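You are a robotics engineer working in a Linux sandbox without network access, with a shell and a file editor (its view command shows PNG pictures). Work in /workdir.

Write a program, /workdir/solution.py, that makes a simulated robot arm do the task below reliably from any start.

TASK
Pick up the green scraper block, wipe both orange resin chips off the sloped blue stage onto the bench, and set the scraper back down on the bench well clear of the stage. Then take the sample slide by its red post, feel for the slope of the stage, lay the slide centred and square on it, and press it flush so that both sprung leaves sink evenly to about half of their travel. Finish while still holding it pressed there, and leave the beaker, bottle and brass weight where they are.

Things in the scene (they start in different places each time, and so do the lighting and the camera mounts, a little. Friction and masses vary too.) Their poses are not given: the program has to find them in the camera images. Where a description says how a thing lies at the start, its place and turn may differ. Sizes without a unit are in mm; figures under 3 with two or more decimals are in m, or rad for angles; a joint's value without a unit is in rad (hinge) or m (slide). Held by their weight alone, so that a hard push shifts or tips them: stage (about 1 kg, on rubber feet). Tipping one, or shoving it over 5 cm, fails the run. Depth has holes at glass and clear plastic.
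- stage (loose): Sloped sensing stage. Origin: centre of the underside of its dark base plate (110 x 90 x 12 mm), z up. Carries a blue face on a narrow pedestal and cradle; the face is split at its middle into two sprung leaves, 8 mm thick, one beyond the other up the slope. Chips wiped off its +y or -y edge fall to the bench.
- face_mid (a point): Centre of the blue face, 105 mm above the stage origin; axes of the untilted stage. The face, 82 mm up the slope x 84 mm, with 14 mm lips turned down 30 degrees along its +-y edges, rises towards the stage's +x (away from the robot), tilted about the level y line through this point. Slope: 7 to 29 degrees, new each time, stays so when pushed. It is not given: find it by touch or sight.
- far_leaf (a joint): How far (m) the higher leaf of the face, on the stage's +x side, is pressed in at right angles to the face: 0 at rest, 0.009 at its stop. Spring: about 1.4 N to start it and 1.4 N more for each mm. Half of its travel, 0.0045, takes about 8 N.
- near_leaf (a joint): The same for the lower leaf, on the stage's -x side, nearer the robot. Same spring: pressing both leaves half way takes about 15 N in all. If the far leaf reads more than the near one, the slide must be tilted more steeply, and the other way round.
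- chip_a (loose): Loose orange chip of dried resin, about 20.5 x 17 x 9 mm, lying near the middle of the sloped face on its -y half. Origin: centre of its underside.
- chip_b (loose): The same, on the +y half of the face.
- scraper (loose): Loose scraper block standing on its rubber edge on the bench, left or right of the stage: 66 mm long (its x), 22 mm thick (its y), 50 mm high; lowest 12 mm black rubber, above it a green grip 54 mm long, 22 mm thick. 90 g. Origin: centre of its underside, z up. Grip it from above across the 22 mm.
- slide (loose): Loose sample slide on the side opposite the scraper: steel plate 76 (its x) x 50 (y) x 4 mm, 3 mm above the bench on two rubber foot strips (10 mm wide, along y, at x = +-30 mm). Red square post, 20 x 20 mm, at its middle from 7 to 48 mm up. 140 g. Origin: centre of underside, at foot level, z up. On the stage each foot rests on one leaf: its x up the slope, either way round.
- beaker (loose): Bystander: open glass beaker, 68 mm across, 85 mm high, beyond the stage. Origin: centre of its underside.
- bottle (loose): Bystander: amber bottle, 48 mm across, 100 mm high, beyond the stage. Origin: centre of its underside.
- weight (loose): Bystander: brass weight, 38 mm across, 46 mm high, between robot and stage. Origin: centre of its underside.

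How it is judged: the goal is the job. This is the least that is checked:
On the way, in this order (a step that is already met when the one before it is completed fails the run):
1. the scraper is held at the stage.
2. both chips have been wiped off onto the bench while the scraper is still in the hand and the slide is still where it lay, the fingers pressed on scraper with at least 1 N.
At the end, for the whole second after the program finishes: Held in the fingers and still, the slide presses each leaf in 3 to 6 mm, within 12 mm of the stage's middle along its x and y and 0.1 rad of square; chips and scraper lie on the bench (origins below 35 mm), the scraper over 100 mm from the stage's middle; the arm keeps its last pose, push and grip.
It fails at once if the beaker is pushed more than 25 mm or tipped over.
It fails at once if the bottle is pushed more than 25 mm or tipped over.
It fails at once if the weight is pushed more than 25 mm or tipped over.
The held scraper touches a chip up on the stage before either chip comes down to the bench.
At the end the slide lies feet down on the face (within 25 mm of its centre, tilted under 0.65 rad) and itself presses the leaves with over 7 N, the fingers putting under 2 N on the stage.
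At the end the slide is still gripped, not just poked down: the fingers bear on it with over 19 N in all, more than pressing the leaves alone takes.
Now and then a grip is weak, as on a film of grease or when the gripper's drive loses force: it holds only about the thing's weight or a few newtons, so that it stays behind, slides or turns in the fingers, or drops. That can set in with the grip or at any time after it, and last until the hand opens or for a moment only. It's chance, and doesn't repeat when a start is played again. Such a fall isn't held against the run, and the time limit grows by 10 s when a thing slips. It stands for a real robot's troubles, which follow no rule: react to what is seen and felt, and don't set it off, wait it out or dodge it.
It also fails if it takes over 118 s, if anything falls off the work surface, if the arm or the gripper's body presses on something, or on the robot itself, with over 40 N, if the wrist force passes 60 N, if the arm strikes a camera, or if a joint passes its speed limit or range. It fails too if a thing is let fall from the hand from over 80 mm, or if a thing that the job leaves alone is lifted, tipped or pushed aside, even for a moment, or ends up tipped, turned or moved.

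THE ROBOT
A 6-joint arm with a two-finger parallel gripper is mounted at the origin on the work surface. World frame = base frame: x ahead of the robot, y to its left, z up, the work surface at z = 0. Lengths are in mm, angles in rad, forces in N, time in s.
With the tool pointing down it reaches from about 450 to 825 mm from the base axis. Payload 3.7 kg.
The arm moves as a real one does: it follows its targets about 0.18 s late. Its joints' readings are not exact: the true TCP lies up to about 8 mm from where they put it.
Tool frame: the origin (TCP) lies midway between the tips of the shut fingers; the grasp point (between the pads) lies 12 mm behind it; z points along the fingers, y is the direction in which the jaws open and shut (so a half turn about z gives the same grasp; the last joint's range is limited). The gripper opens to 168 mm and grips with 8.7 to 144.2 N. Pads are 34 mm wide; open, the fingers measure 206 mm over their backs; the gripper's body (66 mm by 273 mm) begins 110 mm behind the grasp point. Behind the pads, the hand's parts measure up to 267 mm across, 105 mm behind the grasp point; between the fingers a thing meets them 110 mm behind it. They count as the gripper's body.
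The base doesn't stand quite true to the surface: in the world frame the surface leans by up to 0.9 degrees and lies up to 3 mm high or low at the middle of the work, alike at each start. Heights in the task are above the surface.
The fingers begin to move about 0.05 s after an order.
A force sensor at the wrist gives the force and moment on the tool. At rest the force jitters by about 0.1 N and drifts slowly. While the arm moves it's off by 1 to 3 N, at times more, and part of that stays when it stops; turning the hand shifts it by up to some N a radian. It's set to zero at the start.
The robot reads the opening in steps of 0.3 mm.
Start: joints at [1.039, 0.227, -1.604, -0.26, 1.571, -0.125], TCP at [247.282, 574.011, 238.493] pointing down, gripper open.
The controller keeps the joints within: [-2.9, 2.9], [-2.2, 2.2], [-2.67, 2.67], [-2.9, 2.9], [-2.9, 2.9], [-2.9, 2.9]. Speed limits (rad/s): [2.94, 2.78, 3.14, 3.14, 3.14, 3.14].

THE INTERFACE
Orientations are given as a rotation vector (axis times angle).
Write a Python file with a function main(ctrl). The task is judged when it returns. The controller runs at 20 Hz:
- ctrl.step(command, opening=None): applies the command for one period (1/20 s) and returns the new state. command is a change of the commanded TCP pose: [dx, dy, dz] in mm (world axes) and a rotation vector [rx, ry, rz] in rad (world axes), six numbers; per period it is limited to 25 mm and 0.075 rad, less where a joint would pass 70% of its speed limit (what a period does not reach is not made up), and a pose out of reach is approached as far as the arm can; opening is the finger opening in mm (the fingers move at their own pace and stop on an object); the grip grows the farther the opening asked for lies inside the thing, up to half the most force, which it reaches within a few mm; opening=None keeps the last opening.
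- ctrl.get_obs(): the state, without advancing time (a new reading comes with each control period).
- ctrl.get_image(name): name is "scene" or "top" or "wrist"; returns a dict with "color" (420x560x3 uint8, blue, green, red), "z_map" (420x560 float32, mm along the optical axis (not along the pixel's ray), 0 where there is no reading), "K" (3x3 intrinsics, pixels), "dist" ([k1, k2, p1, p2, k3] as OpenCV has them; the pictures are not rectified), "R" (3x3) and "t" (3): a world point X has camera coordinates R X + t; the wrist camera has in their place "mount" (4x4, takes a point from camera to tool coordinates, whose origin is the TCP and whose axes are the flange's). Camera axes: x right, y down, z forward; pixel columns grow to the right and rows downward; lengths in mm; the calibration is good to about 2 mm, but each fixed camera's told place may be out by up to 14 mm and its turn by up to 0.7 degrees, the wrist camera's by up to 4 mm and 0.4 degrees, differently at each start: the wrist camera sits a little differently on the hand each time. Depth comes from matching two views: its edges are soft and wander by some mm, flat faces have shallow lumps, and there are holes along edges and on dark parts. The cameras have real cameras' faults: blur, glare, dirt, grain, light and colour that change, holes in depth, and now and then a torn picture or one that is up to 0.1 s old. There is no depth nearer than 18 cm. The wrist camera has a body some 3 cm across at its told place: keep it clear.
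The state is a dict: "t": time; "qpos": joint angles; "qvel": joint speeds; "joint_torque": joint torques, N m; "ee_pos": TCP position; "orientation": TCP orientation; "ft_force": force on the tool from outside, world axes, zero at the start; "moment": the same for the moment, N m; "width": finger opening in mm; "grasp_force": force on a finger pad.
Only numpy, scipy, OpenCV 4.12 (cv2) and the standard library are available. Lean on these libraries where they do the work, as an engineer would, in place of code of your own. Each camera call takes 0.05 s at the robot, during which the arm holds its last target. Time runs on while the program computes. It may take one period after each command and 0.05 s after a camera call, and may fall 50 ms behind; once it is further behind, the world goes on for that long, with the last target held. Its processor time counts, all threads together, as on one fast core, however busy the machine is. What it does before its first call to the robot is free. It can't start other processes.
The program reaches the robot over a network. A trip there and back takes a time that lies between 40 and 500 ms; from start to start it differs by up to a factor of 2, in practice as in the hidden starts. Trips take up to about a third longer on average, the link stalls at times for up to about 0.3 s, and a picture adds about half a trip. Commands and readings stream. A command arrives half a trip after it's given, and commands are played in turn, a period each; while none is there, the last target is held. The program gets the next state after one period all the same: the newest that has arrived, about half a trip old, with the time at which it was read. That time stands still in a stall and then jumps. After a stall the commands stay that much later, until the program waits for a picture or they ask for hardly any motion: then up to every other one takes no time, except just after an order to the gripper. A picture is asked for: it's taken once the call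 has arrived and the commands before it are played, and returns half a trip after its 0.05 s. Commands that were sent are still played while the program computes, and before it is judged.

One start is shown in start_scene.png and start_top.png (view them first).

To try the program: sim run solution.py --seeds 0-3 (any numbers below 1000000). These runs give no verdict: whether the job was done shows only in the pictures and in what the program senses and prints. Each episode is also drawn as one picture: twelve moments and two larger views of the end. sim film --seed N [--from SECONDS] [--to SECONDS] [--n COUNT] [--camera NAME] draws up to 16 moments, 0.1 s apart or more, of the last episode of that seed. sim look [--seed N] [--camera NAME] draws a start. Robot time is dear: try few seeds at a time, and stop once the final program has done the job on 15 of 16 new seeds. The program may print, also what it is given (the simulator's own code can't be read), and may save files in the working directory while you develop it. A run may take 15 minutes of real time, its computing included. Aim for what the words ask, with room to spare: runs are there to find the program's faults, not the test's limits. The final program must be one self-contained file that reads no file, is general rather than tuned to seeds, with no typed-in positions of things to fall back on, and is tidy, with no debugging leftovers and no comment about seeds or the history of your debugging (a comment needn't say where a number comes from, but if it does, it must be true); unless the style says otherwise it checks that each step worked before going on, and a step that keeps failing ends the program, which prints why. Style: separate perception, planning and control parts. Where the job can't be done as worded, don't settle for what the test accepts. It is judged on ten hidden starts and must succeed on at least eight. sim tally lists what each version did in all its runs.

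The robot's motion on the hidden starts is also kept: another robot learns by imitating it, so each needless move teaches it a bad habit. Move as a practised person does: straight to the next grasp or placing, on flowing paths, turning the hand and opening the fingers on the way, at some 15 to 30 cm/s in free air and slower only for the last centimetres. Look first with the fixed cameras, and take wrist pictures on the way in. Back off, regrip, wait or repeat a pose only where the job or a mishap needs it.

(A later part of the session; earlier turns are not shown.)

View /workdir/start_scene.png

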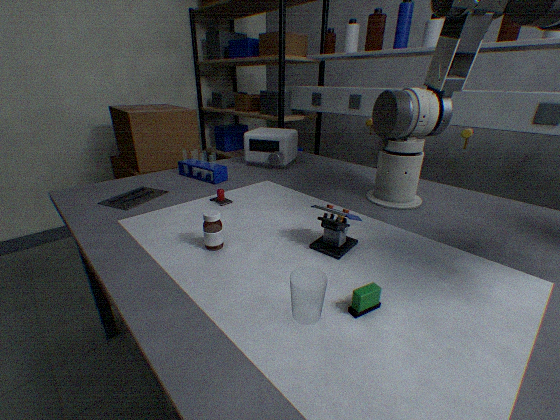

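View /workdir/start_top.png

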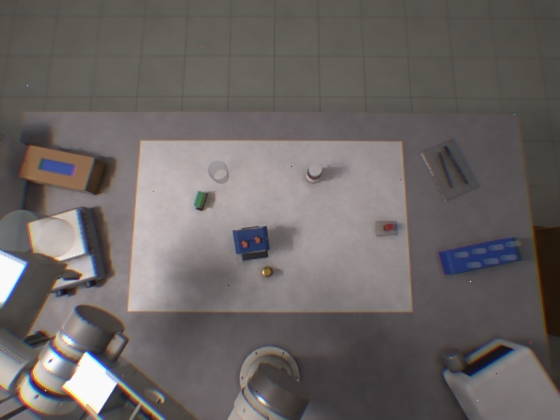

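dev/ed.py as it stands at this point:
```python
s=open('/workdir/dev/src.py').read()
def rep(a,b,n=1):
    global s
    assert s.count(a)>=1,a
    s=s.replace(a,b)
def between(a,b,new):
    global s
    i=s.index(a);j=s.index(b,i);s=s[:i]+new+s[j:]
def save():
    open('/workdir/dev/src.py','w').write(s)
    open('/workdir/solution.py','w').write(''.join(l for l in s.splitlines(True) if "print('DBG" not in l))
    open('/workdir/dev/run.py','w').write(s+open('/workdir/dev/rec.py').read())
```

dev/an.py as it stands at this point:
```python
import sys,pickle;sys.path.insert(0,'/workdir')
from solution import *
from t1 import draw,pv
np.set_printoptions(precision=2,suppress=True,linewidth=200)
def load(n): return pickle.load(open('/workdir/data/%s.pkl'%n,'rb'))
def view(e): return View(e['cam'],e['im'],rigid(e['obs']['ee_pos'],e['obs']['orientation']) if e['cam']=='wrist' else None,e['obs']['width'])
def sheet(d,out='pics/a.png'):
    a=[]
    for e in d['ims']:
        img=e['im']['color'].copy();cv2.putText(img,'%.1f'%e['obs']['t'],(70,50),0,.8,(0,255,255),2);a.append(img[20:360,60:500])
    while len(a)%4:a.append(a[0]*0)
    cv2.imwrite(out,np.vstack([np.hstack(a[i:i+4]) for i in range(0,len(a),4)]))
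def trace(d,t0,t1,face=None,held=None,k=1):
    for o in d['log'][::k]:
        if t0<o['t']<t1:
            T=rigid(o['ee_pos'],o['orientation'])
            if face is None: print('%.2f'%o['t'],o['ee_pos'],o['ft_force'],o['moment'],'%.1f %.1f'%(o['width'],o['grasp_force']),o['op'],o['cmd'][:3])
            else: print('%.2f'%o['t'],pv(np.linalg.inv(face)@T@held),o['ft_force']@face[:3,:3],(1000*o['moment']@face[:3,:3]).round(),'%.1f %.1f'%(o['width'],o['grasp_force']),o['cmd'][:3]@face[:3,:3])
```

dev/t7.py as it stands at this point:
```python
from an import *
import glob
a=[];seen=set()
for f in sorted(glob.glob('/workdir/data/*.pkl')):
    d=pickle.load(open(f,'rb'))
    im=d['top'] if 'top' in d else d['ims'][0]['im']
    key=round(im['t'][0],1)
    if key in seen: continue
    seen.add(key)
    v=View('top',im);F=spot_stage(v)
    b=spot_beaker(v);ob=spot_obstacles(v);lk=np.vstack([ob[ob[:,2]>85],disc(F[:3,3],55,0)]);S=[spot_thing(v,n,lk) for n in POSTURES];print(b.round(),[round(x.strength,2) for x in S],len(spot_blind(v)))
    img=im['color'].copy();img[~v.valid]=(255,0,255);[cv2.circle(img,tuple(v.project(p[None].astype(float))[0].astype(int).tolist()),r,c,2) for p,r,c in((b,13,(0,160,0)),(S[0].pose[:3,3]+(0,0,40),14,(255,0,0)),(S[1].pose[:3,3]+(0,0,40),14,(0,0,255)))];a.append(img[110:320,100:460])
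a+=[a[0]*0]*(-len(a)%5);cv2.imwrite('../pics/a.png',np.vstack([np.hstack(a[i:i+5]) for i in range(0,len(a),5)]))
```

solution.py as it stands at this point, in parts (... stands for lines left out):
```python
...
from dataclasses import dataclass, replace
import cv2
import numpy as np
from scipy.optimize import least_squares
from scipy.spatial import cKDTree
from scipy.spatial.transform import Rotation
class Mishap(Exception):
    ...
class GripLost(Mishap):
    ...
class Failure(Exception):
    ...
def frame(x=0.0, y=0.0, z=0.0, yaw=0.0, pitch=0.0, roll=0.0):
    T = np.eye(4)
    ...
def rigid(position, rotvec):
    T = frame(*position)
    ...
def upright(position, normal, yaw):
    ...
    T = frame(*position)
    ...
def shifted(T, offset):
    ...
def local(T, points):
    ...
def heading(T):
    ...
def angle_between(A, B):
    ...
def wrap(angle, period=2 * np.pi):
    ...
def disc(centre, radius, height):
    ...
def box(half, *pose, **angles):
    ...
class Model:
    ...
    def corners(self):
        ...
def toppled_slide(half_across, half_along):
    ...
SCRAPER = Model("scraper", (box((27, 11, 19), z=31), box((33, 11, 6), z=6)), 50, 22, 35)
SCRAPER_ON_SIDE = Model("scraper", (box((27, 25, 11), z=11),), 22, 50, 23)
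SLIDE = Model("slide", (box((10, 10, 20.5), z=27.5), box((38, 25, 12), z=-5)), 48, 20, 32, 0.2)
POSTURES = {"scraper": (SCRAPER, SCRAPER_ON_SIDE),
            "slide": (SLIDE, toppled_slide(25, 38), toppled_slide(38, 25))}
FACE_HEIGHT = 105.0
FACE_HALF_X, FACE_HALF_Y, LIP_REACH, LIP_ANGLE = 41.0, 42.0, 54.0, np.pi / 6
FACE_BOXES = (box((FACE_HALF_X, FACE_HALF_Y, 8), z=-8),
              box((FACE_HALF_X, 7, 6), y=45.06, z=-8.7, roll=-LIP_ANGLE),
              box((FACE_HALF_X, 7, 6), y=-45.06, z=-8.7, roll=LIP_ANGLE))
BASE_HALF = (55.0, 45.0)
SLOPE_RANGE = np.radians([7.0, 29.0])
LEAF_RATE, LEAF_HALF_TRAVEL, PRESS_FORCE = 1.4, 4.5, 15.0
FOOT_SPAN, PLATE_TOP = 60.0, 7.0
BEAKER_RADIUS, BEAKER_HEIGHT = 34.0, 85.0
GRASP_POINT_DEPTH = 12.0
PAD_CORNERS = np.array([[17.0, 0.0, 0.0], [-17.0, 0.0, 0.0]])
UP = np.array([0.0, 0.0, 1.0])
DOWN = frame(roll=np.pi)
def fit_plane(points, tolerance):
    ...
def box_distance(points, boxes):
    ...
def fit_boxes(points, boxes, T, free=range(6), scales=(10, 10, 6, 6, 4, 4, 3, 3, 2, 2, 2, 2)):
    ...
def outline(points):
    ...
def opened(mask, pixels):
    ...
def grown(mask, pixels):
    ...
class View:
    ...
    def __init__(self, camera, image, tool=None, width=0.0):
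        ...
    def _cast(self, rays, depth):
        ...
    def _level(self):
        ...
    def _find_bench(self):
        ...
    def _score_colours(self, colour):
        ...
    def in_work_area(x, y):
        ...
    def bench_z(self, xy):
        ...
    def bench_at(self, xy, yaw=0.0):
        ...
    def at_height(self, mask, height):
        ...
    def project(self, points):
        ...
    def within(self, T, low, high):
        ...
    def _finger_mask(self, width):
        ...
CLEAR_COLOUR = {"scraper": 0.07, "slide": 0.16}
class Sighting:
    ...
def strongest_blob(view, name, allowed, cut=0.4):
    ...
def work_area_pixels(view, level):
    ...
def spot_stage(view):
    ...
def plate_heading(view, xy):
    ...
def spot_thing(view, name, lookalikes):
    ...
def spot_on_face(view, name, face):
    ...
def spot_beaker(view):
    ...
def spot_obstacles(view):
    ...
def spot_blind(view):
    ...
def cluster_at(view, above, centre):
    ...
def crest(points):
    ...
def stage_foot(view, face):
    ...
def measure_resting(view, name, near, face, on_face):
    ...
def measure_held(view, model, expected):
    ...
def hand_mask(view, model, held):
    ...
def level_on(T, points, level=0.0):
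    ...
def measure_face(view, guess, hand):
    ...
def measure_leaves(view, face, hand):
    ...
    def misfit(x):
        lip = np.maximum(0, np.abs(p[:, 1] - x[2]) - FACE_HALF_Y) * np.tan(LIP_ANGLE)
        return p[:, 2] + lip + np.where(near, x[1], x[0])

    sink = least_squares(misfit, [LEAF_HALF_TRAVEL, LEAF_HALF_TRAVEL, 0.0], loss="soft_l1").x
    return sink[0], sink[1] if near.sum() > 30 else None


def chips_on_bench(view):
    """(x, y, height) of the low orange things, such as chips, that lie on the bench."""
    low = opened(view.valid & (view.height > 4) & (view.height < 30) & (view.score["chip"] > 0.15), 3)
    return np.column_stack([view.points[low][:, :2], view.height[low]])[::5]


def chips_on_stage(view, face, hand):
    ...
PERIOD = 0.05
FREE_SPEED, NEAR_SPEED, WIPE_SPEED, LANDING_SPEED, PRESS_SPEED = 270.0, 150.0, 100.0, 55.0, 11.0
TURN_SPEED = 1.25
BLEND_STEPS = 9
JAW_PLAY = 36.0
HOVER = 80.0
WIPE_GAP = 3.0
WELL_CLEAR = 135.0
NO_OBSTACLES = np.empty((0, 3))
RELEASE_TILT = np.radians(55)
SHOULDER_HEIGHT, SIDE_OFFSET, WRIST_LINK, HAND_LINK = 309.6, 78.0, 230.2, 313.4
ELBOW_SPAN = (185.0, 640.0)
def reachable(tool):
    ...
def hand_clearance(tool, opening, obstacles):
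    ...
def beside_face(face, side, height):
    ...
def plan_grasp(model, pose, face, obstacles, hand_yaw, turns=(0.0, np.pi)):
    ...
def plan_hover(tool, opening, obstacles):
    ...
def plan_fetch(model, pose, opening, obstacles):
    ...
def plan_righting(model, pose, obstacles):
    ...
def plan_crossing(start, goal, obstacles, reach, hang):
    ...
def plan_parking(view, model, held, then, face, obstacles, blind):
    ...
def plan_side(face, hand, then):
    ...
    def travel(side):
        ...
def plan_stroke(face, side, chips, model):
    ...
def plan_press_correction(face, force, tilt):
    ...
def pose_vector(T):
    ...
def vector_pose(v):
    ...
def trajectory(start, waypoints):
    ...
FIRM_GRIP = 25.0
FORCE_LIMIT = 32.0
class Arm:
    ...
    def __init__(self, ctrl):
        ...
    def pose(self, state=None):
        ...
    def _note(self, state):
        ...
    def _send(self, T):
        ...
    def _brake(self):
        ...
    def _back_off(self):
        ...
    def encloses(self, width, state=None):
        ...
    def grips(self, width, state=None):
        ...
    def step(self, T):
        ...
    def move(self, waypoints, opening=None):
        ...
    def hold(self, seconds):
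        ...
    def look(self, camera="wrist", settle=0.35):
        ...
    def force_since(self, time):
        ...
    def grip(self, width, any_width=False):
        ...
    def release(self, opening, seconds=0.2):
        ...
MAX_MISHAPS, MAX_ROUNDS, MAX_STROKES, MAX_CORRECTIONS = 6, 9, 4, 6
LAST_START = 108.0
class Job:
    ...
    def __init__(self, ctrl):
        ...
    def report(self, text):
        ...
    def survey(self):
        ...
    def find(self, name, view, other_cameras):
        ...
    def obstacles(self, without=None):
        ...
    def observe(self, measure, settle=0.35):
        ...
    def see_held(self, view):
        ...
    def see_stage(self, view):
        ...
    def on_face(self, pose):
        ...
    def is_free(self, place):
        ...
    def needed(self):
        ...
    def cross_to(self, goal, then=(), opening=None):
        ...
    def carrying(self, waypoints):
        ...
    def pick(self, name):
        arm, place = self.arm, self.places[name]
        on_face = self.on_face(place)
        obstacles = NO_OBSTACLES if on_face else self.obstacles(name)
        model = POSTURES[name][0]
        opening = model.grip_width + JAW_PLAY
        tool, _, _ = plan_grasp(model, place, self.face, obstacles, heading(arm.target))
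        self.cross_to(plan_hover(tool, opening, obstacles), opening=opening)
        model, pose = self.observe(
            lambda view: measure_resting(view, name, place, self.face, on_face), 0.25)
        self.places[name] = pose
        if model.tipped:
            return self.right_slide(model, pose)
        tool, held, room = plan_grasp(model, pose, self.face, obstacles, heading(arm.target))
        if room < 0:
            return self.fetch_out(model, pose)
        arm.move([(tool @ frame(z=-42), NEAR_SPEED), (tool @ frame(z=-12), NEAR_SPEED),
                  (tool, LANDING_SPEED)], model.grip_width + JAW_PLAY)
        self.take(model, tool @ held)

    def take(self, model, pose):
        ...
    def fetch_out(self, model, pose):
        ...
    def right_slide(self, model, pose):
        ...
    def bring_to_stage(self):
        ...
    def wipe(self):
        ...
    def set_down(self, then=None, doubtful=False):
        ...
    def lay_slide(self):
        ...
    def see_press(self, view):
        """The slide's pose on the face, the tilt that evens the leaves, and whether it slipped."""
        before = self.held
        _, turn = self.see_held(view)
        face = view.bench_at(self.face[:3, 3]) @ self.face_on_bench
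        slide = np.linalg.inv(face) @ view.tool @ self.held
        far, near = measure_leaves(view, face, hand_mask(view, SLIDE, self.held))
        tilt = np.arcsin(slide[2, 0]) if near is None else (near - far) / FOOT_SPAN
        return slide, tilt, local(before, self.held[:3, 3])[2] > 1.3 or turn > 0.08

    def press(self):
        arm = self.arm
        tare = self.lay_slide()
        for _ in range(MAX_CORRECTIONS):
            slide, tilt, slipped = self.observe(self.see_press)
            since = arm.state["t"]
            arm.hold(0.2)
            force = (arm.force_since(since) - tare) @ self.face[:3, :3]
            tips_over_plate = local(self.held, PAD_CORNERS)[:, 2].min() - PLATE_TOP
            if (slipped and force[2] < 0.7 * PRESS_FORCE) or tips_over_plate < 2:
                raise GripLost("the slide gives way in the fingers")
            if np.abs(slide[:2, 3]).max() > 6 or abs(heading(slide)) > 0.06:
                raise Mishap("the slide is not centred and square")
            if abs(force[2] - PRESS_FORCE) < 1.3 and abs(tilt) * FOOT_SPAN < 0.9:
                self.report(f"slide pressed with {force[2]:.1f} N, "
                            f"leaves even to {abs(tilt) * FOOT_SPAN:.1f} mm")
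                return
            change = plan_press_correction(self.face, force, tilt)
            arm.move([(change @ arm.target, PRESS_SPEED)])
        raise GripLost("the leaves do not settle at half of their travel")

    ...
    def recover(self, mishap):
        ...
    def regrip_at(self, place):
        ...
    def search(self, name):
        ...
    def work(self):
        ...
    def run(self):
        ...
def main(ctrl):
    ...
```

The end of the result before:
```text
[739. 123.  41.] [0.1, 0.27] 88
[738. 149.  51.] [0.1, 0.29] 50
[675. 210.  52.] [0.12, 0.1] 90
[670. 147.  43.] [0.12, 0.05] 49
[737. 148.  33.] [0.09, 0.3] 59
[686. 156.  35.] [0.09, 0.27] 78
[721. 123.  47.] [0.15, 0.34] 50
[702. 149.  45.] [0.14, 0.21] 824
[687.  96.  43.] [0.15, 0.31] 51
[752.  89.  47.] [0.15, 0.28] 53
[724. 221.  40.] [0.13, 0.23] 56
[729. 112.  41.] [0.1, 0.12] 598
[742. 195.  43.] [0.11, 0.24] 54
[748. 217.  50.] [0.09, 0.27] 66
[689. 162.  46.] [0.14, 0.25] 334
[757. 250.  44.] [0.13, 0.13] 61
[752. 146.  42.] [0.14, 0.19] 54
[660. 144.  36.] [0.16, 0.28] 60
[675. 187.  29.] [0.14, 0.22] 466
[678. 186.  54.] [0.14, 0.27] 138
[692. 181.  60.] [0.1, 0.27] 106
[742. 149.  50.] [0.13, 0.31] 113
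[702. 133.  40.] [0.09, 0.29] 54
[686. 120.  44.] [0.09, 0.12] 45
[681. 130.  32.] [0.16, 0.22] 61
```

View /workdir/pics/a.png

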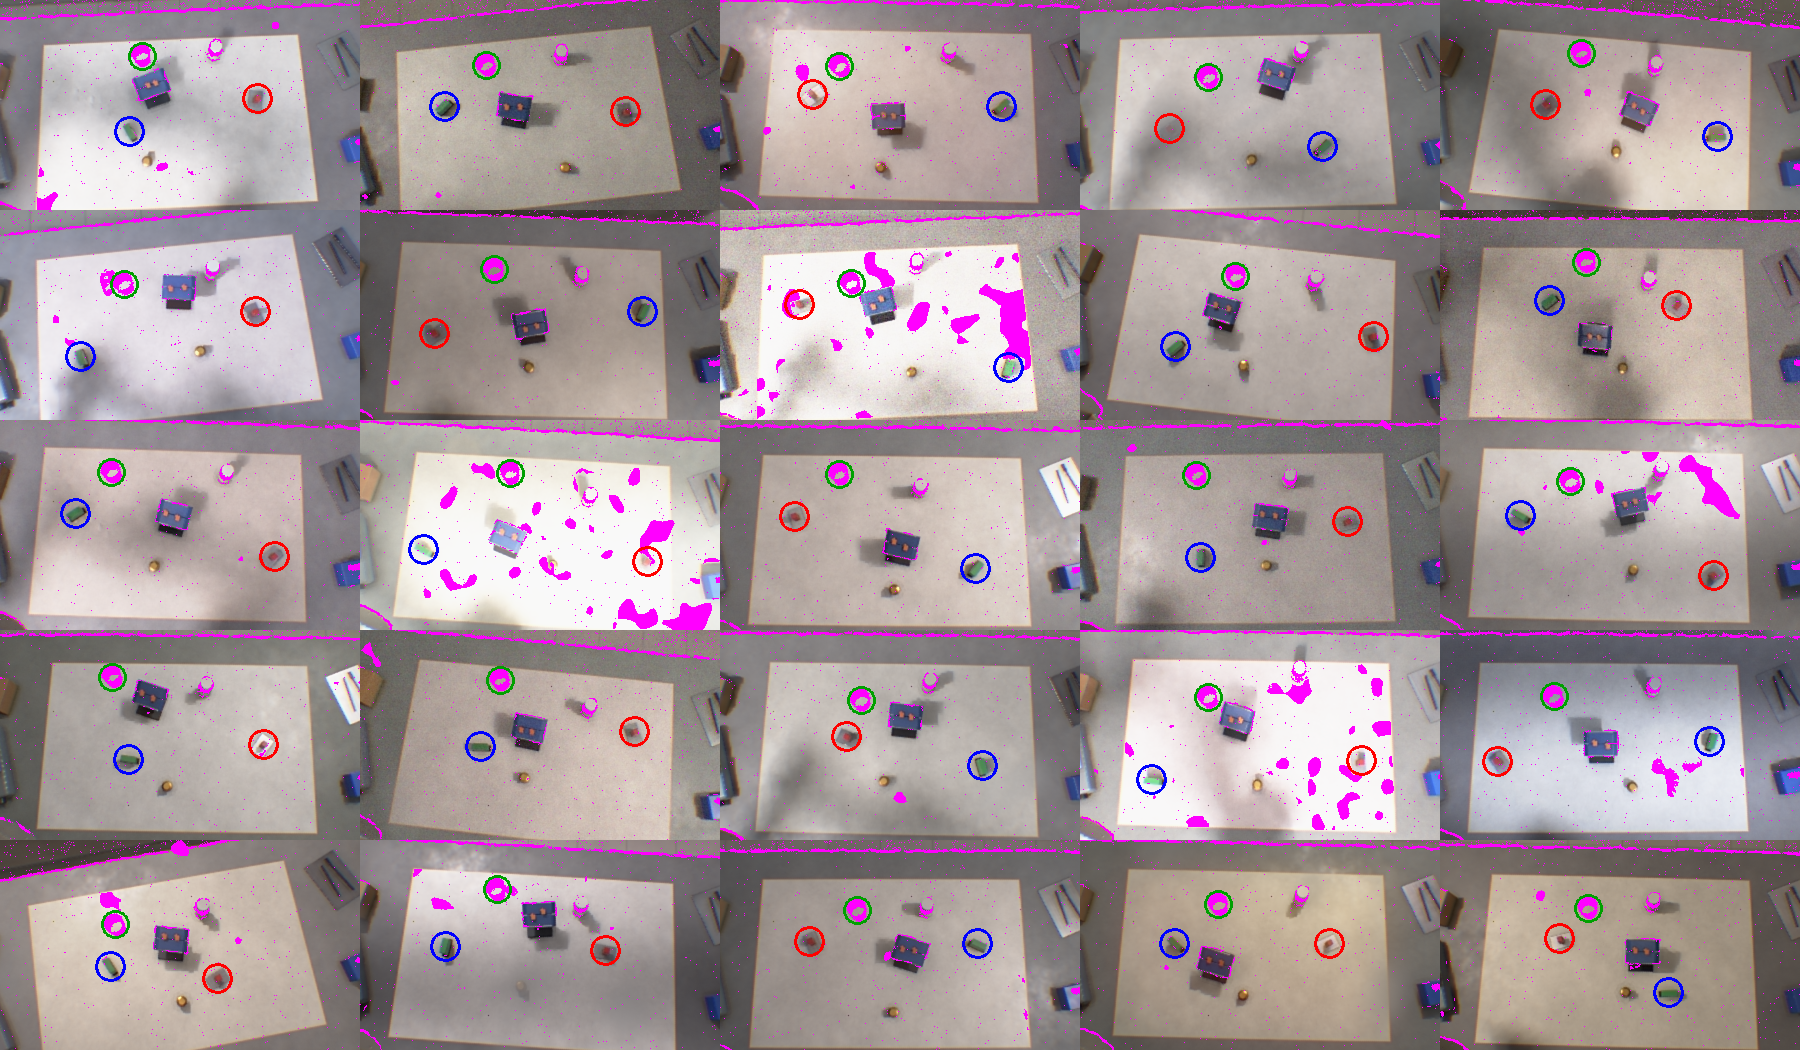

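```bash
cd /workdir/dev; python3 - <<'E'
from ed import *
rep('''        self.places[name] = pose
        if model.tipped:''','''        self.places[name] = pose
        if name == "slide" and scraper_astray(self.view, self.face):
            del self.places["scraper"]
            raise Mishap("the scraper did not stay where it was put")
        if model.tipped:''')
rep('''def chips_on_bench''','''def scraper_astray(view, face):
    """Whether the scraper shows off the bench or close to the stage."""
    green = opened(view.valid & ~view.fingers & (view.score["scraper"] > 1.5 * CLEAR_COLOUR["scraper"]), 7)
    if green.sum() < 300:
        return False
    middle = np.median(view.points[green], axis=0)
    return np.median(view.height[green]) > 70 or np.linalg.norm(middle[:2] - face[:2, 3]) < 110


def chips_on_bench''')
rep('''        tilt = np.arcsin(slide[2, 0]) if near is None else (near - far) / FOOT_SPAN
''','''        if near is None:
            near = far + FOOT_SPAN * slide[2, 0]
''')
rep("return slide, tilt, local","return slide, far, near, local")
rep("the tilt that evens the leaves, and whether","the sinking of both leaves, and whether")
rep("slide, tilt, slipped = self.observe","slide, far, near, slipped = self.observe")
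between("            if abs(force[2] - PRESS_FORCE) < 1.3","            arm.move([(change",'''            if abs(force[2] - PRESS_FORCE) < 1.3 and abs(near - far) < 0.9:
                if abs((near + far) / 2 - LEAF_HALF_TRAVEL) > 1.3:
                    raise Mishap("the leaves have not sunk as far as the force suggests")
                self.report(f"pressing with {force[2]:.1f} N: far leaf in {far:.1f} mm, near leaf "
                            f"{near:.1f} mm, slide {np.hypot(*slide[:2, 3]):.1f} mm off centre and "
                            f"{abs(heading(slide)):.3f} rad off square")
                return
            change = plan_press_correction(self.face, force, (near - far) / FOOT_SPAN)
''')
save()
E
cat > t8.py <<'E'
from an import *
import glob,time,solution
rng=np.random.default_rng(0);seen=set();N=0
for f in sorted(glob.glob('/workdir/data/*.pkl')):
    d=pickle.load(open(f,'rb'))
    for e in d.get('ims',[]):
        if isinstance(e,dict) and e['cam']=='wrist' and not e['model'] and 'scraper' in e['places'] and 'slide' in e['places'] and np.linalg.norm(e['places']['slide'][:2,3]-e['obs']['ee_pos'][:2])<60:
            N+=1
            if scraper_astray(view(e),d['face']): print('ASTRAY',f,e['obs']['t'])
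    im=d['top'] if 'top' in d else d['ims'][0]['im']
    key=round(im['t'][0],1)
    if key in seen: continue
    seen.add(key)
    v=View('top',im);F0=spot_stage(v);ob=spot_obstacles(v);lk=np.vstack([ob[ob[:,2]>85],disc(F0[:3,3],55,0)]);S={n:spot_thing(v,n,lk).pose for n in POSTURES}
    for p in S.values(): ob=ob[np.linalg.norm(ob[:,:2]-p[:2,3],axis=1)>48]
    F=frame(*F0[:2,3],98,heading(F0),-.506);s=''
    ob[:,2]=np.where(np.linalg.norm(ob[:,:2]-F[:2,3],axis=1)<75,np.maximum(ob[:,2],105+local(frame(*F[:3,3],heading(F)),ob)[:,0]*.55),ob[:,2])
    for n,p in S.items():
        r=[];u=0;L=[]
        for yaw in np.arange(-3,3)*np.pi/6:
            m=POSTURES[n][0];t=time.process_time();T,h,room=plan_grasp(m,frame(*p[:2,3],-6,yaw),F,ob,1.16 if n=='scraper' else 0);t=time.process_time()-t;r.append(room)
            u+=not all(reachable(x) for x in(T,F@np.linalg.inv(h),beside_face(F,1,20)@np.linalg.inv(h),beside_face(F,-1,20)@np.linalg.inv(h)))
            if n=='scraper':
                side=plan_side(F,T,S['slide']);w=plan_stroke(F,side,np.zeros((1,3)),m);u+=10*sum(not reachable(x@np.linalg.inv(h)) for x,_ in w)
                v.tool=w[-1][0]@np.linalg.inv(h);P=plan_parking(v,m,h,S['slide'][:3,3],F,np.vstack([ob,disc(S['slide'][:3,3],35,52)]),spot_blind(v));L.append(np.linalg.norm(P[:2,3]-v.tool[:2,3]))
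        s+=' %s room %.0f unreach %d t %.3f'%(n,min(r),u,t)+(' park %.0f'%max(L) if L else '')
    print(F[:2,3].round(),s)
print(N)
E
python3 t8.py; wc -l ../solution.py; awk 'length>100' ../solution.py | wc -l
```

```bash
cd /workdir; sed -n '/--- planning/,$p' solution.py | head -c 29000
```

```text
[623.  89.]  scraper room 26 unreach 0 t 0.046 park 76 slide room 65 unreach 0 t 0.034
[564.  64.]  scraper room 53 unreach 6 t 0.034 park 65 slide room 148 unreach 0 t 0.034
[493.  28.]  scraper room 108 unreach 120 t 0.046 park 71 slide room 30 unreach 0 t 0.046
[662. -92.]  scraper room 100 unreach 0 t 0.061 park 83 slide room 57 unreach 0 t 0.053
[539. -78.]  scraper room 87 unreach 0 t 0.063 park 87 slide room 60 unreach 0 t 0.015
[643. -36.]  scraper room 132 unreach 0 t 0.095 park 94 slide room 52 unreach 0 t 0.046
[523. -11.]  scraper room 92 unreach 0 t 0.034 park 64 slide room 120 unreach 0 t 0.026
[620.  54.]  scraper room 211 unreach 0 t 0.033 park 66 slide room 41 unreach 0 t 0.045
[554. 123.]  scraper room 28 unreach 0 t 0.063 park 67 slide room 128 unreach 0 t 0.065
[479.  48.]  scraper room 19 unreach 0 t 0.063 park 85 slide room 5 unreach 0 t 0.042
[566. -11.]  scraper room 42 unreach 0 t 0.046 park 81 slide room 174 unreach 0 t 0.034
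[492.  99.]  scraper room 92 unreach 0 t 0.048 park 215 slide room 123 unreach 0 t 0.047
[480. -27.]  scraper room 46 unreach 0 t 0.046 park 63 slide room 45 unreach 0 t 0.034
[579. -47.]  scraper room 87 unreach 0 t 0.046 park 67 slide room 78 unreach 0 t 0.046
[611. -54.]  scraper room 62 unreach 0 t 0.046 park 75 slide room 149 unreach 0 t 0.064
[680. 105.]  scraper room 63 unreach 0 t 0.033 park 87 slide room 130 unreach 0 t 0.033
[577.  21.]  scraper room 18 unreach 66 t 0.046 park 65 slide room 29 unreach 0 t 0.046
[595. -13.]  scraper room 120 unreach 0 t 0.034 park 113 slide room 27 unreach 0 t 0.046
[592.  78.]  scraper room 172 unreach 66 t 0.033 park 68 slide room 225 unreach 0 t 0.045
[507.  18.]  scraper room 121 unreach 0 t 0.046 park 110 slide room 117 unreach 0 t 0.046
[600.  -3.]  scraper room 48 unreach 0 t 0.033 park 76 slide room 21 unreach 0 t 0.034
[649.  -6.]  scraper room 107 unreach 0 t 0.034 park 115 slide room 32 unreach 0 t 0.034
[551. -55.]  scraper room 33 unreach 0 t 0.034 park 78 slide room 48 unreach 0 t 0.034
[469. 120.]  scraper room 32 unreach 0 t 0.033 park 174 slide room 24 unreach 0 t 0.033
[523. -65.]  scraper room 7 unreach 0 t 0.034 park 65 slide room 30 unreach 0 t 0.034
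58
1261 ../solution.py
7
```

```text
# ---------------------------------------------------------------- planning

PERIOD = 0.05
FREE_SPEED, NEAR_SPEED, WIPE_SPEED, LANDING_SPEED, PRESS_SPEED = 270.0, 150.0, 100.0, 55.0, 11.0
TURN_SPEED = 1.25
BLEND_STEPS = 9
JAW_PLAY = 36.0
HOVER = 80.0
WIPE_GAP = 3.0
WELL_CLEAR = 135.0
NO_OBSTACLES = np.empty((0, 3))
RELEASE_TILT = np.radians(55)

SHOULDER_HEIGHT, SIDE_OFFSET, WRIST_LINK, HAND_LINK = 309.6, 78.0, 230.2, 313.4
ELBOW_SPAN = (185.0, 640.0)


def reachable(tool):
    """Whether the elbow and the last joint stay well inside their ranges at a tool pose."""
    wrist = tool[:3, 3] - HAND_LINK * tool[:3, 2]
    radius = np.hypot(wrist[0], wrist[1])
    if radius < 2 * SIDE_OFFSET:
        return False
    base = np.arctan2(wrist[1], wrist[0]) - np.arcsin(SIDE_OFFSET / radius)
    link = np.arctan2(-tool[2, 2], tool[:2, 2] @ [np.cos(base), np.sin(base)])
    span = np.hypot(np.sqrt(radius ** 2 - SIDE_OFFSET ** 2) - WRIST_LINK * np.sin(link),
                    wrist[2] - WRIST_LINK * np.cos(link) - SHOULDER_HEIGHT)
    return ELBOW_SPAN[0] < span < ELBOW_SPAN[1] and abs(base - heading(tool)) < 2.7


def hand_clearance(tool, opening, obstacles):
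    """Least distance from the fingers, the gripper's body and the camera to the obstacles."""
    parts = (box((19, opening / 2 + 20, 60), z=-60), box((34, 137, 60), z=-176),
             box((20, 20, 20), x=98, z=-218))
    columns = np.vstack([obstacles * (1, 1, share) for share in (1.0, 0.7, 0.4)])
    return box_distance(local(tool, columns), parts)[0].min(initial=np.inf)


def beside_face(face, side, height):
    """Pose next to the face from which the wrist camera sees it past a held thing."""
    return face @ frame(x=-15, y=side * 102, z=height)


def plan_grasp(model, pose, face, obstacles, hand_yaw, turns=(0.0, np.pi)):
    """(tool pose, thing in the tool frame, clearance) of a grip that suits the work on the face.

    Over a near, steep face the elbow runs out of range, so the hand leans back on the thing
    when it grips and then needs less tilt there.
    """
    uses = [face @ frame(z=-6), beside_face(face, 1, 0), beside_face(face, -1, 0)]
    best = None
    for turn in turns:
        for lean in (-0.3, -0.15, 0.0, 0.1, 0.2, 0.3, 0.4, 0.48):
            grip = frame(z=model.grip_height, pitch=lean) @ DOWN @ frame(z=GRASP_POINT_DEPTH)
            tool = pose @ frame(yaw=turn) @ grip
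            poses = [use @ grip for use in uses] + [tool, tool @ frame(z=-HOVER)]
            room = hand_clearance(tool, model.grip_width + JAW_PLAY, obstacles)
            cost = (abs(heading(tool) - heading(face)) + 0.8 * abs(heading(tool) - hand_yaw)
                    + abs(lean - model.lean) + 10 * sum(not reachable(p) for p in poses)
                    + max(0.0, 8 - room))
            if best is None or cost < best[0]:
                best = cost, tool, np.linalg.inv(grip), room
    return best[1:]


def plan_hover(tool, opening, obstacles):
    """Pose on the way in to a grasp from which the wrist camera sees the thing."""
    hover = tool @ frame(z=-HOVER)
    while hand_clearance(hover, opening, obstacles) < 22:
        hover = shifted(hover, (0, 0, 10))
    return hover


def plan_fetch(model, pose, opening, obstacles):
    """(tool pose, way out, clearance) of a grip that leans away from what crowds a thing."""
    best = None
    for turn in np.arange(4) * np.pi / 2:
        for lean in (0.2, 0.4, 0.6):
            grip = frame(x=6, z=model.grip_height, pitch=lean) @ DOWN @ frame(z=GRASP_POINT_DEPTH)
            thing = pose @ frame(yaw=turn)
            tool, out = thing @ grip, thing @ frame(x=45, z=18) @ grip
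            room = min(hand_clearance(T, opening, obstacles) for T in (tool, out))
            cost = lean + 30 * sum(not reachable(T) for T in (tool, out)) - min(room, 15)
            if best is None or cost < best[0]:
                best = cost, tool, out, room
    return best[1:]


def plan_righting(model, pose, obstacles):
    """Tool poses that grip a toppled slide by its plate and roll it past its balance point."""
    roll = model.tipped - RELEASE_TILT
    pivot = frame(x=model.grip_x, z=model.grip_height)
    poses = []
    for angle in np.linspace(0, roll, 5):
        turned = pivot @ frame(pitch=-angle) @ np.linalg.inv(pivot)
        lowest = local(np.linalg.inv(turned), model.corners())[:, 2].min()
        poses.append(pose @ frame(z=6 - lowest) @ turned)
    best = None
    for turn in (0.0, np.pi):
        for lean in np.linspace(0.15, roll - 0.15, 7):
            grip = pivot @ frame(pitch=lean) @ frame(yaw=turn) @ DOWN @ frame(z=GRASP_POINT_DEPTH)
            tools = [p @ grip for p in [pose] + poses]
            room = min(hand_clearance(T, model.grip_width + JAW_PLAY, obstacles) for T in tools[::2] + tools[-1:])
            cost = (abs(lean - roll / 2) + 0.2 * abs(heading(tools[0]))
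                    + 10 * sum(not reachable(T) for T in tools) + max(0.0, 8 - room))
            if best is None or cost < best[0]:
                best = cost, tools
    if best[0] > 10:
        raise Failure("the toppled slide lies where the hand cannot right it")
    return best[1]


def plan_crossing(start, goal, obstacles, reach, hang):
    """Waypoints from start to goal that arch over the obstacles as little as is safe.

    The hand and its load are taken as a disc of radius `reach`, `hang` below the TCP.
    An obstacle beside an end of the path is passed at that end's height, unless the path
    comes nearer still.
    """
    a, b = pose_vector(start), pose_vector(goal)
    along = np.linspace(0, 1, 31)
    line = a + along[:, None] * (b - a)
    distance = np.linalg.norm(line[:, None, :2] - obstacles[:, :2], axis=2)
    over = obstacles[:, 2] + hang + 25
    beside = np.minimum(over, np.where(distance[0] < distance[-1], a[2], b[2]))
    nearer = distance < np.maximum(np.minimum(distance[0], distance[-1]) - 8, 36)
    needed = (np.where(nearer, over, beside) * (distance < reach)).max(axis=1, initial=0)
    line[1:-1, 2] = np.maximum(line[1:-1, 2], needed[1:-1])
    waypoints, i = [], 0
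    while i < len(along) - 1:
        climb = (line[i + 1:, 2] - line[i, 2]) / (along[i + 1:] - along[i])
        i += 1 + np.flatnonzero(climb > climb.max() - 1e-6)[-1]
        waypoints.append((vector_pose(line[i]), FREE_SPEED))
    return waypoints


def plan_parking(view, model, held, then, face, obstacles, blind):
    """Nearest free place on the bench that is well clear of the stage.

    If the hand fetches something from `then` next, the place lies towards it but out of its way.
    """
    grid = np.mgrid[350:760:10, -430:431:10].reshape(2, -1).T.astype(float)
    room = cKDTree(obstacles[:, :2]).query(grid)[0]
    radius = np.linalg.norm(grid, axis=1)
    grid = grid[(room > 75) & (radius > 460) & (radius < 760)
                & (np.linalg.norm(grid - face[:2, 3], axis=1) > WELL_CLEAR + 35)]
    detour = np.linalg.norm(grid - view.tool[:2, 3], axis=1)
    detour += 2 * np.maximum(0, 50 - cKDTree(blind).query(grid)[0])
    if then is not None:
        way = np.linspace(then[:2], face[:2, 3], 30)
        detour += 0.6 * np.linalg.norm(grid - then[:2], axis=1)
        detour += 2 * np.maximum(0, 70 - cKDTree(way).query(grid)[0])
    for xy in grid[np.argsort(detour)[:400:2]]:
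        place = view.bench_at(xy, heading(view.tool @ held))
        tool = place @ np.linalg.inv(held)
        if reachable(tool) and hand_clearance(tool, model.grip_width + JAW_PLAY, obstacles) > 18:
            return place
    raise Failure(f"there is no free place for the {model.name}")


def plan_side(face, hand, then):
    """Side of the face (+1 or -1) to come in from; a hand bound for `then` leaves by the other."""
    def travel(side):
        onward = 0 if then is None else np.linalg.norm((then - beside_face(face, -side, 0))[:2, 3])
        return np.linalg.norm((hand - beside_face(face, side, 0))[:2, 3]) + onward

    return min((1, -1), key=travel)


def plan_stroke(face, side, chips, model):
    """Poses of the scraper for one stroke across the face, starting on the given side.

    The blade is angled uphill like a plough, or pushed chips would run off the low edge.
    """
    plough = 0.85 * np.arcsin(face[2, 0])
    half = model.grip_width / 2
    x = np.clip((chips[:, 0].min() + chips[:, 0].max()) / 2 - 3, -15, 15)
    start = side * (LIP_REACH + half + 15 * np.sin(plough) + 2)
    end = -side * (LIP_REACH + 20 - half + 20 * np.sin(plough))
    return [(face @ frame(x, start, WIPE_GAP, side * plough), NEAR_SPEED),
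            (face @ frame(x, end, WIPE_GAP, side * plough), WIPE_SPEED),
            (beside_face(face, -side, 25) @ frame(x=10, yaw=side * plough), NEAR_SPEED)]


def plan_press_correction(face, force, tilt):
    """Change of the slide's pose that evens the leaves and brings the force to its aim.

    `force` is what the face puts on the slide, in the face's axes. Drag along the face is
    eased too, as it would help to tip the stage.
    """
    drag = np.clip(force[:2] / 9.0, -1.0, 1.0)
    deeper = np.clip((PRESS_FORCE - force[2]) / (1.75 * LEAF_RATE), -3.0, 3.0)
    return face @ frame(*drag, -deeper, pitch=np.clip(tilt, -0.06, 0.06)) @ np.linalg.inv(face)


def pose_vector(T):
    return np.r_[T[:3, 3], Rotation.from_matrix((T @ DOWN)[:3, :3]).as_euler("ZYX")]


def vector_pose(v):
    return frame(*v) @ DOWN


def trajectory(start, waypoints):
    """One tool pose per period through (pose, speed) waypoints, corners and ends blended."""
    knots = np.array([pose_vector(start)] + [pose_vector(T) for T, _ in waypoints])
    legs = np.diff(knots, axis=0)
    durations = np.maximum(np.linalg.norm(legs[:, :3], axis=1) / [v for _, v in waypoints],
                           np.linalg.norm(legs[:, 3:], axis=1) / TURN_SPEED)
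    times = np.r_[0, np.cumsum(durations + 1e-6)]
    ticks = PERIOD * np.arange(2 - BLEND_STEPS, np.ceil(times[-1] / PERIOD) + BLEND_STEPS)
    window = np.hanning(BLEND_STEPS + 2)[1:-1]
    path = [np.convolve(np.interp(ticks, times, column), window / window.sum(), "valid")
            for column in knots.T]
    return [vector_pose(v) for v in np.transpose(path)]


# ---------------------------------------------------------------- control

FIRM_GRIP = 25.0
FORCE_LIMIT = 32.0


class Arm:
    """Streams tool poses to the robot and watches the grip and the wrist force."""

    def __init__(self, ctrl):
        self.ctrl = ctrl
        self.state = ctrl.get_obs()
        self.history = [self.state]
        self.target = self.pose()
        self.velocity = np.zeros(6)
        self.opening = self.state["width"]
        self.watched_width = None

    def pose(self, state=None):
        state = state or self.state
        return rigid(state["ee_pos"], state["orientation"])

    def _note(self, state):
        self.state = state
        if state["t"] > self.history[-1]["t"]:
            self.history.append(state)

    def _send(self, T):
        turn = Rotation.from_matrix(T[:3, :3] @ self.target[:3, :3].T).as_rotvec()
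        self._note(self.ctrl.step(np.r_[T[:3, 3] - self.target[:3, 3], turn], self.opening))
        self.velocity, self.target = pose_vector(T) - pose_vector(self.target), T

    def _brake(self):
        velocity = self.velocity
        for share in (0.8, 0.6, 0.4, 0.2):
            self._send(vector_pose(pose_vector(self.target) + share * velocity))

    def _back_off(self):
        for T in trajectory(self.target, [(shifted(self.pose(), (0, 0, 20)), FREE_SPEED)]):
            self._send(T)

    def encloses(self, width, state=None):
        return width - 4 < (state or self.state)["width"] < width + 8

    def grips(self, width, state=None):
        return self.encloses(width, state) and (state or self.state)["grasp_force"] > FIRM_GRIP

    def step(self, T):
        self._send(T)
        if np.linalg.norm(self.state["ft_force"]) > FORCE_LIMIT:
            self._back_off()
            raise Mishap("the hand ran into something")
        width = self.watched_width
        if width is not None and not any(self.grips(width, s) for s in self.history[-2:]):
            self.watched_width = None
            self._brake()
            raise Mishap("the fingers no longer press on the thing")

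    def move(self, waypoints, opening=None):
        if opening is not None:
            self.opening = opening
        for T in trajectory(self.target, waypoints):
            self.step(T)

    def hold(self, seconds):
        for _ in range(round(seconds / PERIOD)):
            self.step(self.target)

    def look(self, camera="wrist", settle=0.35):
        """Takes a picture; for one from the wrist, the lagging arm is first let come to rest."""
        if camera == "wrist" and np.abs(self.velocity).max() > 1e-9:
            self.hold(settle)
        image = self.ctrl.get_image(camera)
        self._note(self.ctrl.get_obs())
        if camera != "wrist":
            return View(camera, image)
        if np.linalg.norm(self.state["ee_pos"] - self.target[:3, 3]) > 12:
            self.target = self.pose()
        return View(camera, image, self.pose(), self.state["width"])

    def force_since(self, time):
        return np.median([s["ft_force"] for s in self.history if s["t"] >= time], axis=0)

    def grip(self, width, any_width=False):
        """Shuts the fingers on a thing of the given width; tells whether the grip is firm."""
        self.hold(0.1)
        self.opening = width - 9
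        deadline = self.state["t"] + 1.8
        while self.state["grasp_force"] < 2 * FIRM_GRIP and self.state["t"] < deadline:
            self.step(self.target)
        firm = self.grips(self.state["width"] if any_width else width)
        self.watched_width = width if firm and not any_width else None
        return firm

    def release(self, opening, seconds=0.2):
        self.watched_width, self.opening = None, opening
        self.hold(seconds)


# ---------------------------------------------------------------- task

MAX_MISHAPS, MAX_ROUNDS, MAX_STROKES, MAX_CORRECTIONS = 6, 9, 4, 6
LAST_START = 108.0


class Job:
    """The steps of the task, each checked, and what is known of the scene."""

    def __init__(self, ctrl):
        self.arm = Arm(ctrl)
        self.face = None           # pose of the middle of the stage's face
        self.face_on_bench = None  # the same, relative to the bench beneath it
        self.fixtures = None       # (x, y, height) points of all that stood there at the start
        self.blind = None          # places where the top camera gave no depth
        self.homes = {}            # where the scraper and the slide lay at the start
        self.places = {}           # their poses now, unless held or lost
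        self.handled = set()       # which of them the fingers have shut on
        self.model = None          # the thing in the hand...
        self.held = None           # ...and its pose in the tool frame
        self.view = None           # the latest wrist picture
        self.wiped = False

    def report(self, text):
        print(f"[{self.arm.state['t']:5.1f} s] {text}")

    # -- knowing the scene

    def survey(self):
        top = self.arm.look("top")
        self.face, self.fixtures, self.blind = spot_stage(top), spot_obstacles(top), spot_blind(top)
        self.places = {name: self.find(name, top, ("scene",)) for name in POSTURES}
        self.homes = {name: place[:2, 3].copy() for name, place in self.places.items()}

    def find(self, name, view, other_cameras):
        """Rough pose of a thing on the bench; other cameras are asked while it is unclear."""
        off_stage = np.linalg.norm(self.fixtures[:, :2] - self.face[:2, 3], axis=1) > 80
        lookalikes = self.fixtures[off_stage & (self.fixtures[:, 2] > BEAKER_HEIGHT)]
        if name not in self.handled:  # only a fall can bring it right up to the stage
            lookalikes = np.vstack([lookalikes, disc(self.face[:3, 3], 55, FACE_HEIGHT)])
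        best = Sighting(None, 0.4 * CLEAR_COLOUR[name])
        for camera in (None, *other_cameras):
            try:
                seen = spot_thing(self.arm.look(camera) if camera else view, name, lookalikes)
            except Mishap:
                continue
            best = max(best, seen, key=lambda s: s.strength)
            if best.strength > CLEAR_COLOUR[name]:
                break
        if best.pose is None:
            raise Mishap(f"no camera shows the {name}")
        return best.pose

    def obstacles(self, without=None):
        """(x, y, height) points of all that stands on the bench now."""
        fixed = cKDTree(list(self.homes.values())).query(self.fixtures[:, :2])[0] > 48
        loose = [disc(place[:3, 3], 35, place[2, 3] + 52)
                 for name, place in self.places.items() if name != without]
        return np.vstack([self.fixtures[fixed], *loose])

    def observe(self, measure, settle=0.35):
        """Measures in a wrist picture; a spoilt picture is taken once more."""
        for last_try in (False, True):
            try:
                self.view = self.arm.look(settle=settle)
                return measure(self.view)
            except Mishap:
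                if last_try or (self.model and self.arm.watched_width is None):
                    raise

    def see_held(self, view):
        """Updates the pose of the held thing; returns how far (mm, rad) it was off."""
        held = measure_held(view, self.model, self.held)
        change, self.held = np.linalg.inv(self.held) @ held, held
        return np.hypot(change[0, 3], change[2, 3]), angle_between(change, np.eye(4))

    def see_stage(self, view):
        """Updates the held thing and the face; returns the chips on it and whether it slipped."""
        shift, turn = self.see_held(view)
        hand = hand_mask(view, self.model, self.held)
        face = measure_face(view, self.face, hand)
        if self.face_on_bench is None:  # what the fixed camera saw shares this offset
            offset = face[:2, 3] - self.face[:2, 3]
            self.fixtures[:, :2] += offset
            self.places["slide"][:2, 3] += offset
            self.homes = {name: home + offset for name, home in self.homes.items()}
        self.face, self.face_on_bench = face, np.linalg.inv(view.bench_at(face[:3, 3])) @ face
        return chips_on_stage(view, face, hand), shift > 8 or turn > 0.12

    def on_face(self, pose):
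        x, y, z = np.abs(local(self.face, pose[:3, 3]))
        return x < 45 and y < 45 and z < 15

    def is_free(self, place):
        return np.linalg.norm(self.obstacles()[:, :2] - place[:2, 3], axis=1).min() > 55

    def needed(self):
        """The thing to work with next: the slide once the scraper has done and lies well clear."""
        place = self.places.get("scraper")
        clear = place is not None and np.linalg.norm((place - self.face)[:2, 3]) > WELL_CLEAR
        return "slide" if self.wiped and clear else "scraper"

    # -- moving

    def cross_to(self, goal, then=(), opening=None):
        """Flows to `goal` and on through `then`, first lifting clear if the hand is low."""
        arm = self.arm
        over_stage = np.abs(local(self.face, arm.target[:3, 3])).max() < 65
        rise = 40.0 if arm.target[2, 3] < 60 or over_stage else 0.0
        start = shifted(arm.target, (0, 0, rise))
        path = plan_crossing(start, goal, self.obstacles(), 60, 40 if self.model else 0)
        arm.move([(start, NEAR_SPEED)] * (rise > 0) + path + list(then), opening)

    def carrying(self, waypoints):
        """Turns waypoints of the held thing into waypoints of the tool."""
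        return [(T @ np.linalg.inv(self.held), speed) for T, speed in waypoints]

    # -- the steps

    def pick(self, name):
        arm, place = self.arm, self.places[name]
        on_face = self.on_face(place)
        obstacles = NO_OBSTACLES if on_face else self.obstacles(name)
        model = POSTURES[name][0]
        opening = model.grip_width + JAW_PLAY
        tool, _, _ = plan_grasp(model, place, self.face, obstacles, heading(arm.target))
        self.cross_to(plan_hover(tool, opening, obstacles), opening=opening)
        model, pose = self.observe(
            lambda view: measure_resting(view, name, place, self.face, on_face), 0.25)
        self.places[name] = pose
        if name == "slide" and scraper_astray(self.view, self.face):
            del self.places["scraper"]
            raise Mishap("the scraper did not stay where it was put")
        if model.tipped:
            return self.right_slide(model, pose)
        tool, held, room = plan_grasp(model, pose, self.face, obstacles, heading(arm.target))
        if room < 0:
            return self.fetch_out(model, pose)
        arm.move([(tool @ frame(z=-42), NEAR_SPEED), (tool @ frame(z=-12), NEAR_SPEED),
                  (tool, LANDING_SPEED)], model.grip_width + JAW_PLAY)
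        self.take(model, tool @ held)

    def take(self, model, pose):
        """Shuts the fingers on a thing between them, anew if the grip is weak."""
        arm = self.arm
        self.handled.add(model.name)
        if not arm.grip(model.grip_width):
            self.report("the grip is weak: gripping again")
            arm.release(model.grip_width + JAW_PLAY, 0.5)
            if not arm.grip(model.grip_width):
                raise Mishap(f"no firm grip on the {model.name}")
        self.model, self.held = model, np.linalg.inv(arm.pose()) @ pose
        self.places.pop(model.name, None)
        self.report(f"gripped the {model.name}")

    def fetch_out(self, model, pose):
        """Moves a thing that fell close to something else out into the open."""
        arm = self.arm
        opening = 2 * model.boxes[0][1][:2].max() + JAW_PLAY
        tool, out, room = plan_fetch(model, pose, opening, self.obstacles(model.name))
        if room < -10:
            raise Failure(f"the {model.name} lies too close to something else to be gripped")
        arm.move([(tool @ frame(z=-110), NEAR_SPEED), (tool @ frame(z=-15), NEAR_SPEED),
                  (tool, LANDING_SPEED)], opening)
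        if not arm.grip(SLIDE.grip_width, any_width=True):
            raise Mishap(f"no firm grip on the {model.name}")
        self.model = replace(model, grip_width=arm.state["width"])
        self.held = np.linalg.inv(tool) @ pose @ frame(z=-8)  # it may hang lower than was seen
        del self.places[model.name]
        arm.move([(out, LANDING_SPEED)])
        self.set_down()

    def right_slide(self, model, pose):
        """Turns a toppled slide over until it drops onto its feet."""
        arm = self.arm
        grasp, *rolling = plan_righting(model, pose, self.obstacles("slide"))
        opening = model.grip_width + JAW_PLAY
        arm.move([(grasp @ frame(z=-65), NEAR_SPEED), (grasp @ frame(z=-15), NEAR_SPEED),
                  (grasp, LANDING_SPEED)], opening)
        if not arm.grip(model.grip_width):
            raise Mishap("no firm grip on the toppled slide")
        arm.move([(T, LANDING_SPEED) for T in rolling])
        arm.hold(0.3)
        arm.release(opening, 0.5)
        arm.move([(arm.target @ frame(z=-45), NEAR_SPEED)])
        self.places["slide"] = pose @ frame(x=-25, yaw=(model.grip_width > 60) * np.pi / 2)
        self.report("set the toppled slide on its feet")

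    def bring_to_stage(self):
        """Carries the held thing to one side of the face; returns that side and the chips."""
        side = plan_side(self.face, self.arm.target, self.places.get("slide"))
        self.cross_to(beside_face(self.face, side, 28) @ np.linalg.inv(self.held))
        chips, slipped = self.observe(self.see_stage)
        if slipped:
            raise GripLost(f"the {self.model.name} has slipped in the fingers")
        return side, chips

    def wipe(self):
        side, chips = self.bring_to_stage()
        for _ in range(MAX_STROKES):
            if not len(chips):
                break
            self.arm.move(self.carrying(plan_stroke(self.face, side, chips, self.model)))
            side, (chips, slipped) = -side, self.observe(self.see_stage, 0.25)
            if slipped and len(chips):
                raise GripLost("the scraper has slipped in the fingers")
        if len(chips):
            raise Failure(f"a chip is still on the stage after {MAX_STROKES} strokes")
        self.wiped = True
        fallen = local(self.view.bench_at(self.face[:3, 3], heading(self.face)), chips_on_bench(self.view))
        on_base = np.sum(np.all(np.abs(fallen[:, :2]) < BASE_HALF, axis=1)) > 5
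        self.report("wiped the chips off" + ", but one lies on the stage's base" * bool(on_base))

    def set_down(self, then=None, doubtful=False):
        """Stands the held thing on the bench; a doubtful grip is looked at again on the way."""
        arm, model = self.arm, self.model
        clutter = np.vstack([self.obstacles(), chips_on_bench(self.view)])
        place = plan_parking(self.view, model, self.held, then, self.face, clutter, self.blind)
        above = place @ frame(z=40) @ np.linalg.inv(self.held)
        if doubtful:
            self.cross_to(above)
            self.view = arm.look()
            if not arm.encloses(model.grip_width):
                raise Mishap(f"the {model.name} fell")
            place = self.view.bench_at(place[:3, 3], heading(place))
            try:
                self.see_held(self.view)
            except Mishap:  # it may hang lower than was thought
                place = place @ frame(z=18)
            arm.move(self.carrying([(place @ frame(z=8), NEAR_SPEED), (place, LANDING_SPEED)]))
        else:
            self.cross_to(above, self.carrying([(place @ frame(z=12), NEAR_SPEED),
                                                (place, LANDING_SPEED)]))
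        arm.hold(0.3)
        arm.release(model.grip_width + JAW_PLAY)
        self.places[model.name], self.model = place, None
        self.report(f"set the {model.name} down")

    def lay_slide(self):
        """Lays the slide on the face and presses; returns the force read just before it touched."""
        arm = self.arm
        if self.on_face(arm.target @ self.held):
            arm.move([(shifted(arm.target, 12 * self.face[:3, 2]), LANDING_SPEED)])
            self.observe(self.see_held)
            above = 10
        else:
            self.bring_to_stage()
            above = 18
        since = arm.state["t"]
        arm.move(self.carrying([(self.face @ frame(z=above), NEAR_SPEED),
                                (self.face @ frame(z=3), LANDING_SPEED),
                                (self.face @ frame(x=-1.1, z=-LEAF_HALF_TRAVEL - 0.6), PRESS_SPEED)]))
        free = [s["ft_force"] for s in arm.history if s["t"] >= since
                and local(self.face, (arm.pose(s) @ self.held)[:3, 3])[2] > 2.5]
        return np.median(free, axis=0)

    def see_press(self, view):
        """The slide's pose on the face, the sinking of both leaves, and whether it slipped."""
        before = self.held
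        _, turn = self.see_held(view)
        face = view.bench_at(self.face[:3, 3]) @ self.face_on_bench
        slide = np.linalg.inv(face) @ view.tool @ self.held
        far, near = measure_leaves(view, face, hand_mask(view, SLIDE, self.held))
        if near is None:
            near = far + FOOT_SPAN * slide[2, 0]
        return slide, far, near, local(before, self.held[:3, 3])[2] > 1.3 or turn > 0.08

    def press(self):
        arm = self.arm
        tare = self.lay_slide()
        for _ in range(MAX_CORRECTIONS):
            slide, far, near, slipped = self.observe(self.see_press)
            since = arm.state["t"]
            arm.hold(0.2)
            force = (arm.force_since(since) - tare) @ self.face[:3, :3]
            tips_over_plate = local(self.held, PAD_CORNERS)[:, 2].min() - PLATE_TOP
            if (slipped and force[2] < 0.7 * PRESS_FORCE) or tips_over_plate < 2:
                raise GripLost("the slide gives way in the fingers")
            if np.abs(slide[:2, 3]).max() > 6 or abs(heading(slide)) > 0.06:
                raise Mishap("the slide is not centred and square")
            if abs(force[2] - PRESS_FORCE) < 1.3 and abs(near - far) < 0.9:
                if abs((near + far) / 2 - LEAF_HALF_TRAVEL) > 1.3:
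                    raise Mishap("the leaves have not sunk as far as the force suggests")
                self.report(f"pressing with {force[2]:.1f} N: far leaf in {far:.1f} mm, near leaf "
                            f"{near:.1f} mm, slide {np.hypot(*slide[:2, 3]):.1f} mm off centre and "
                            f"{abs(heading(slide)):.3f} rad off square")
                return
            change = plan_press_correction(self.face, force, (near - far) / FOOT_SPAN)
            arm.move([(change @ arm.target, PRESS_SPEED)])
        raise GripLost("the leaves do not settle at half of their travel")

    # -- mishaps

    def recover(self, mishap):
        """Gets back to a firm grip, or to an open hand and a known place for the thing."""
        arm = self.arm
        if self.model is None:
            return self.search(self.n
```

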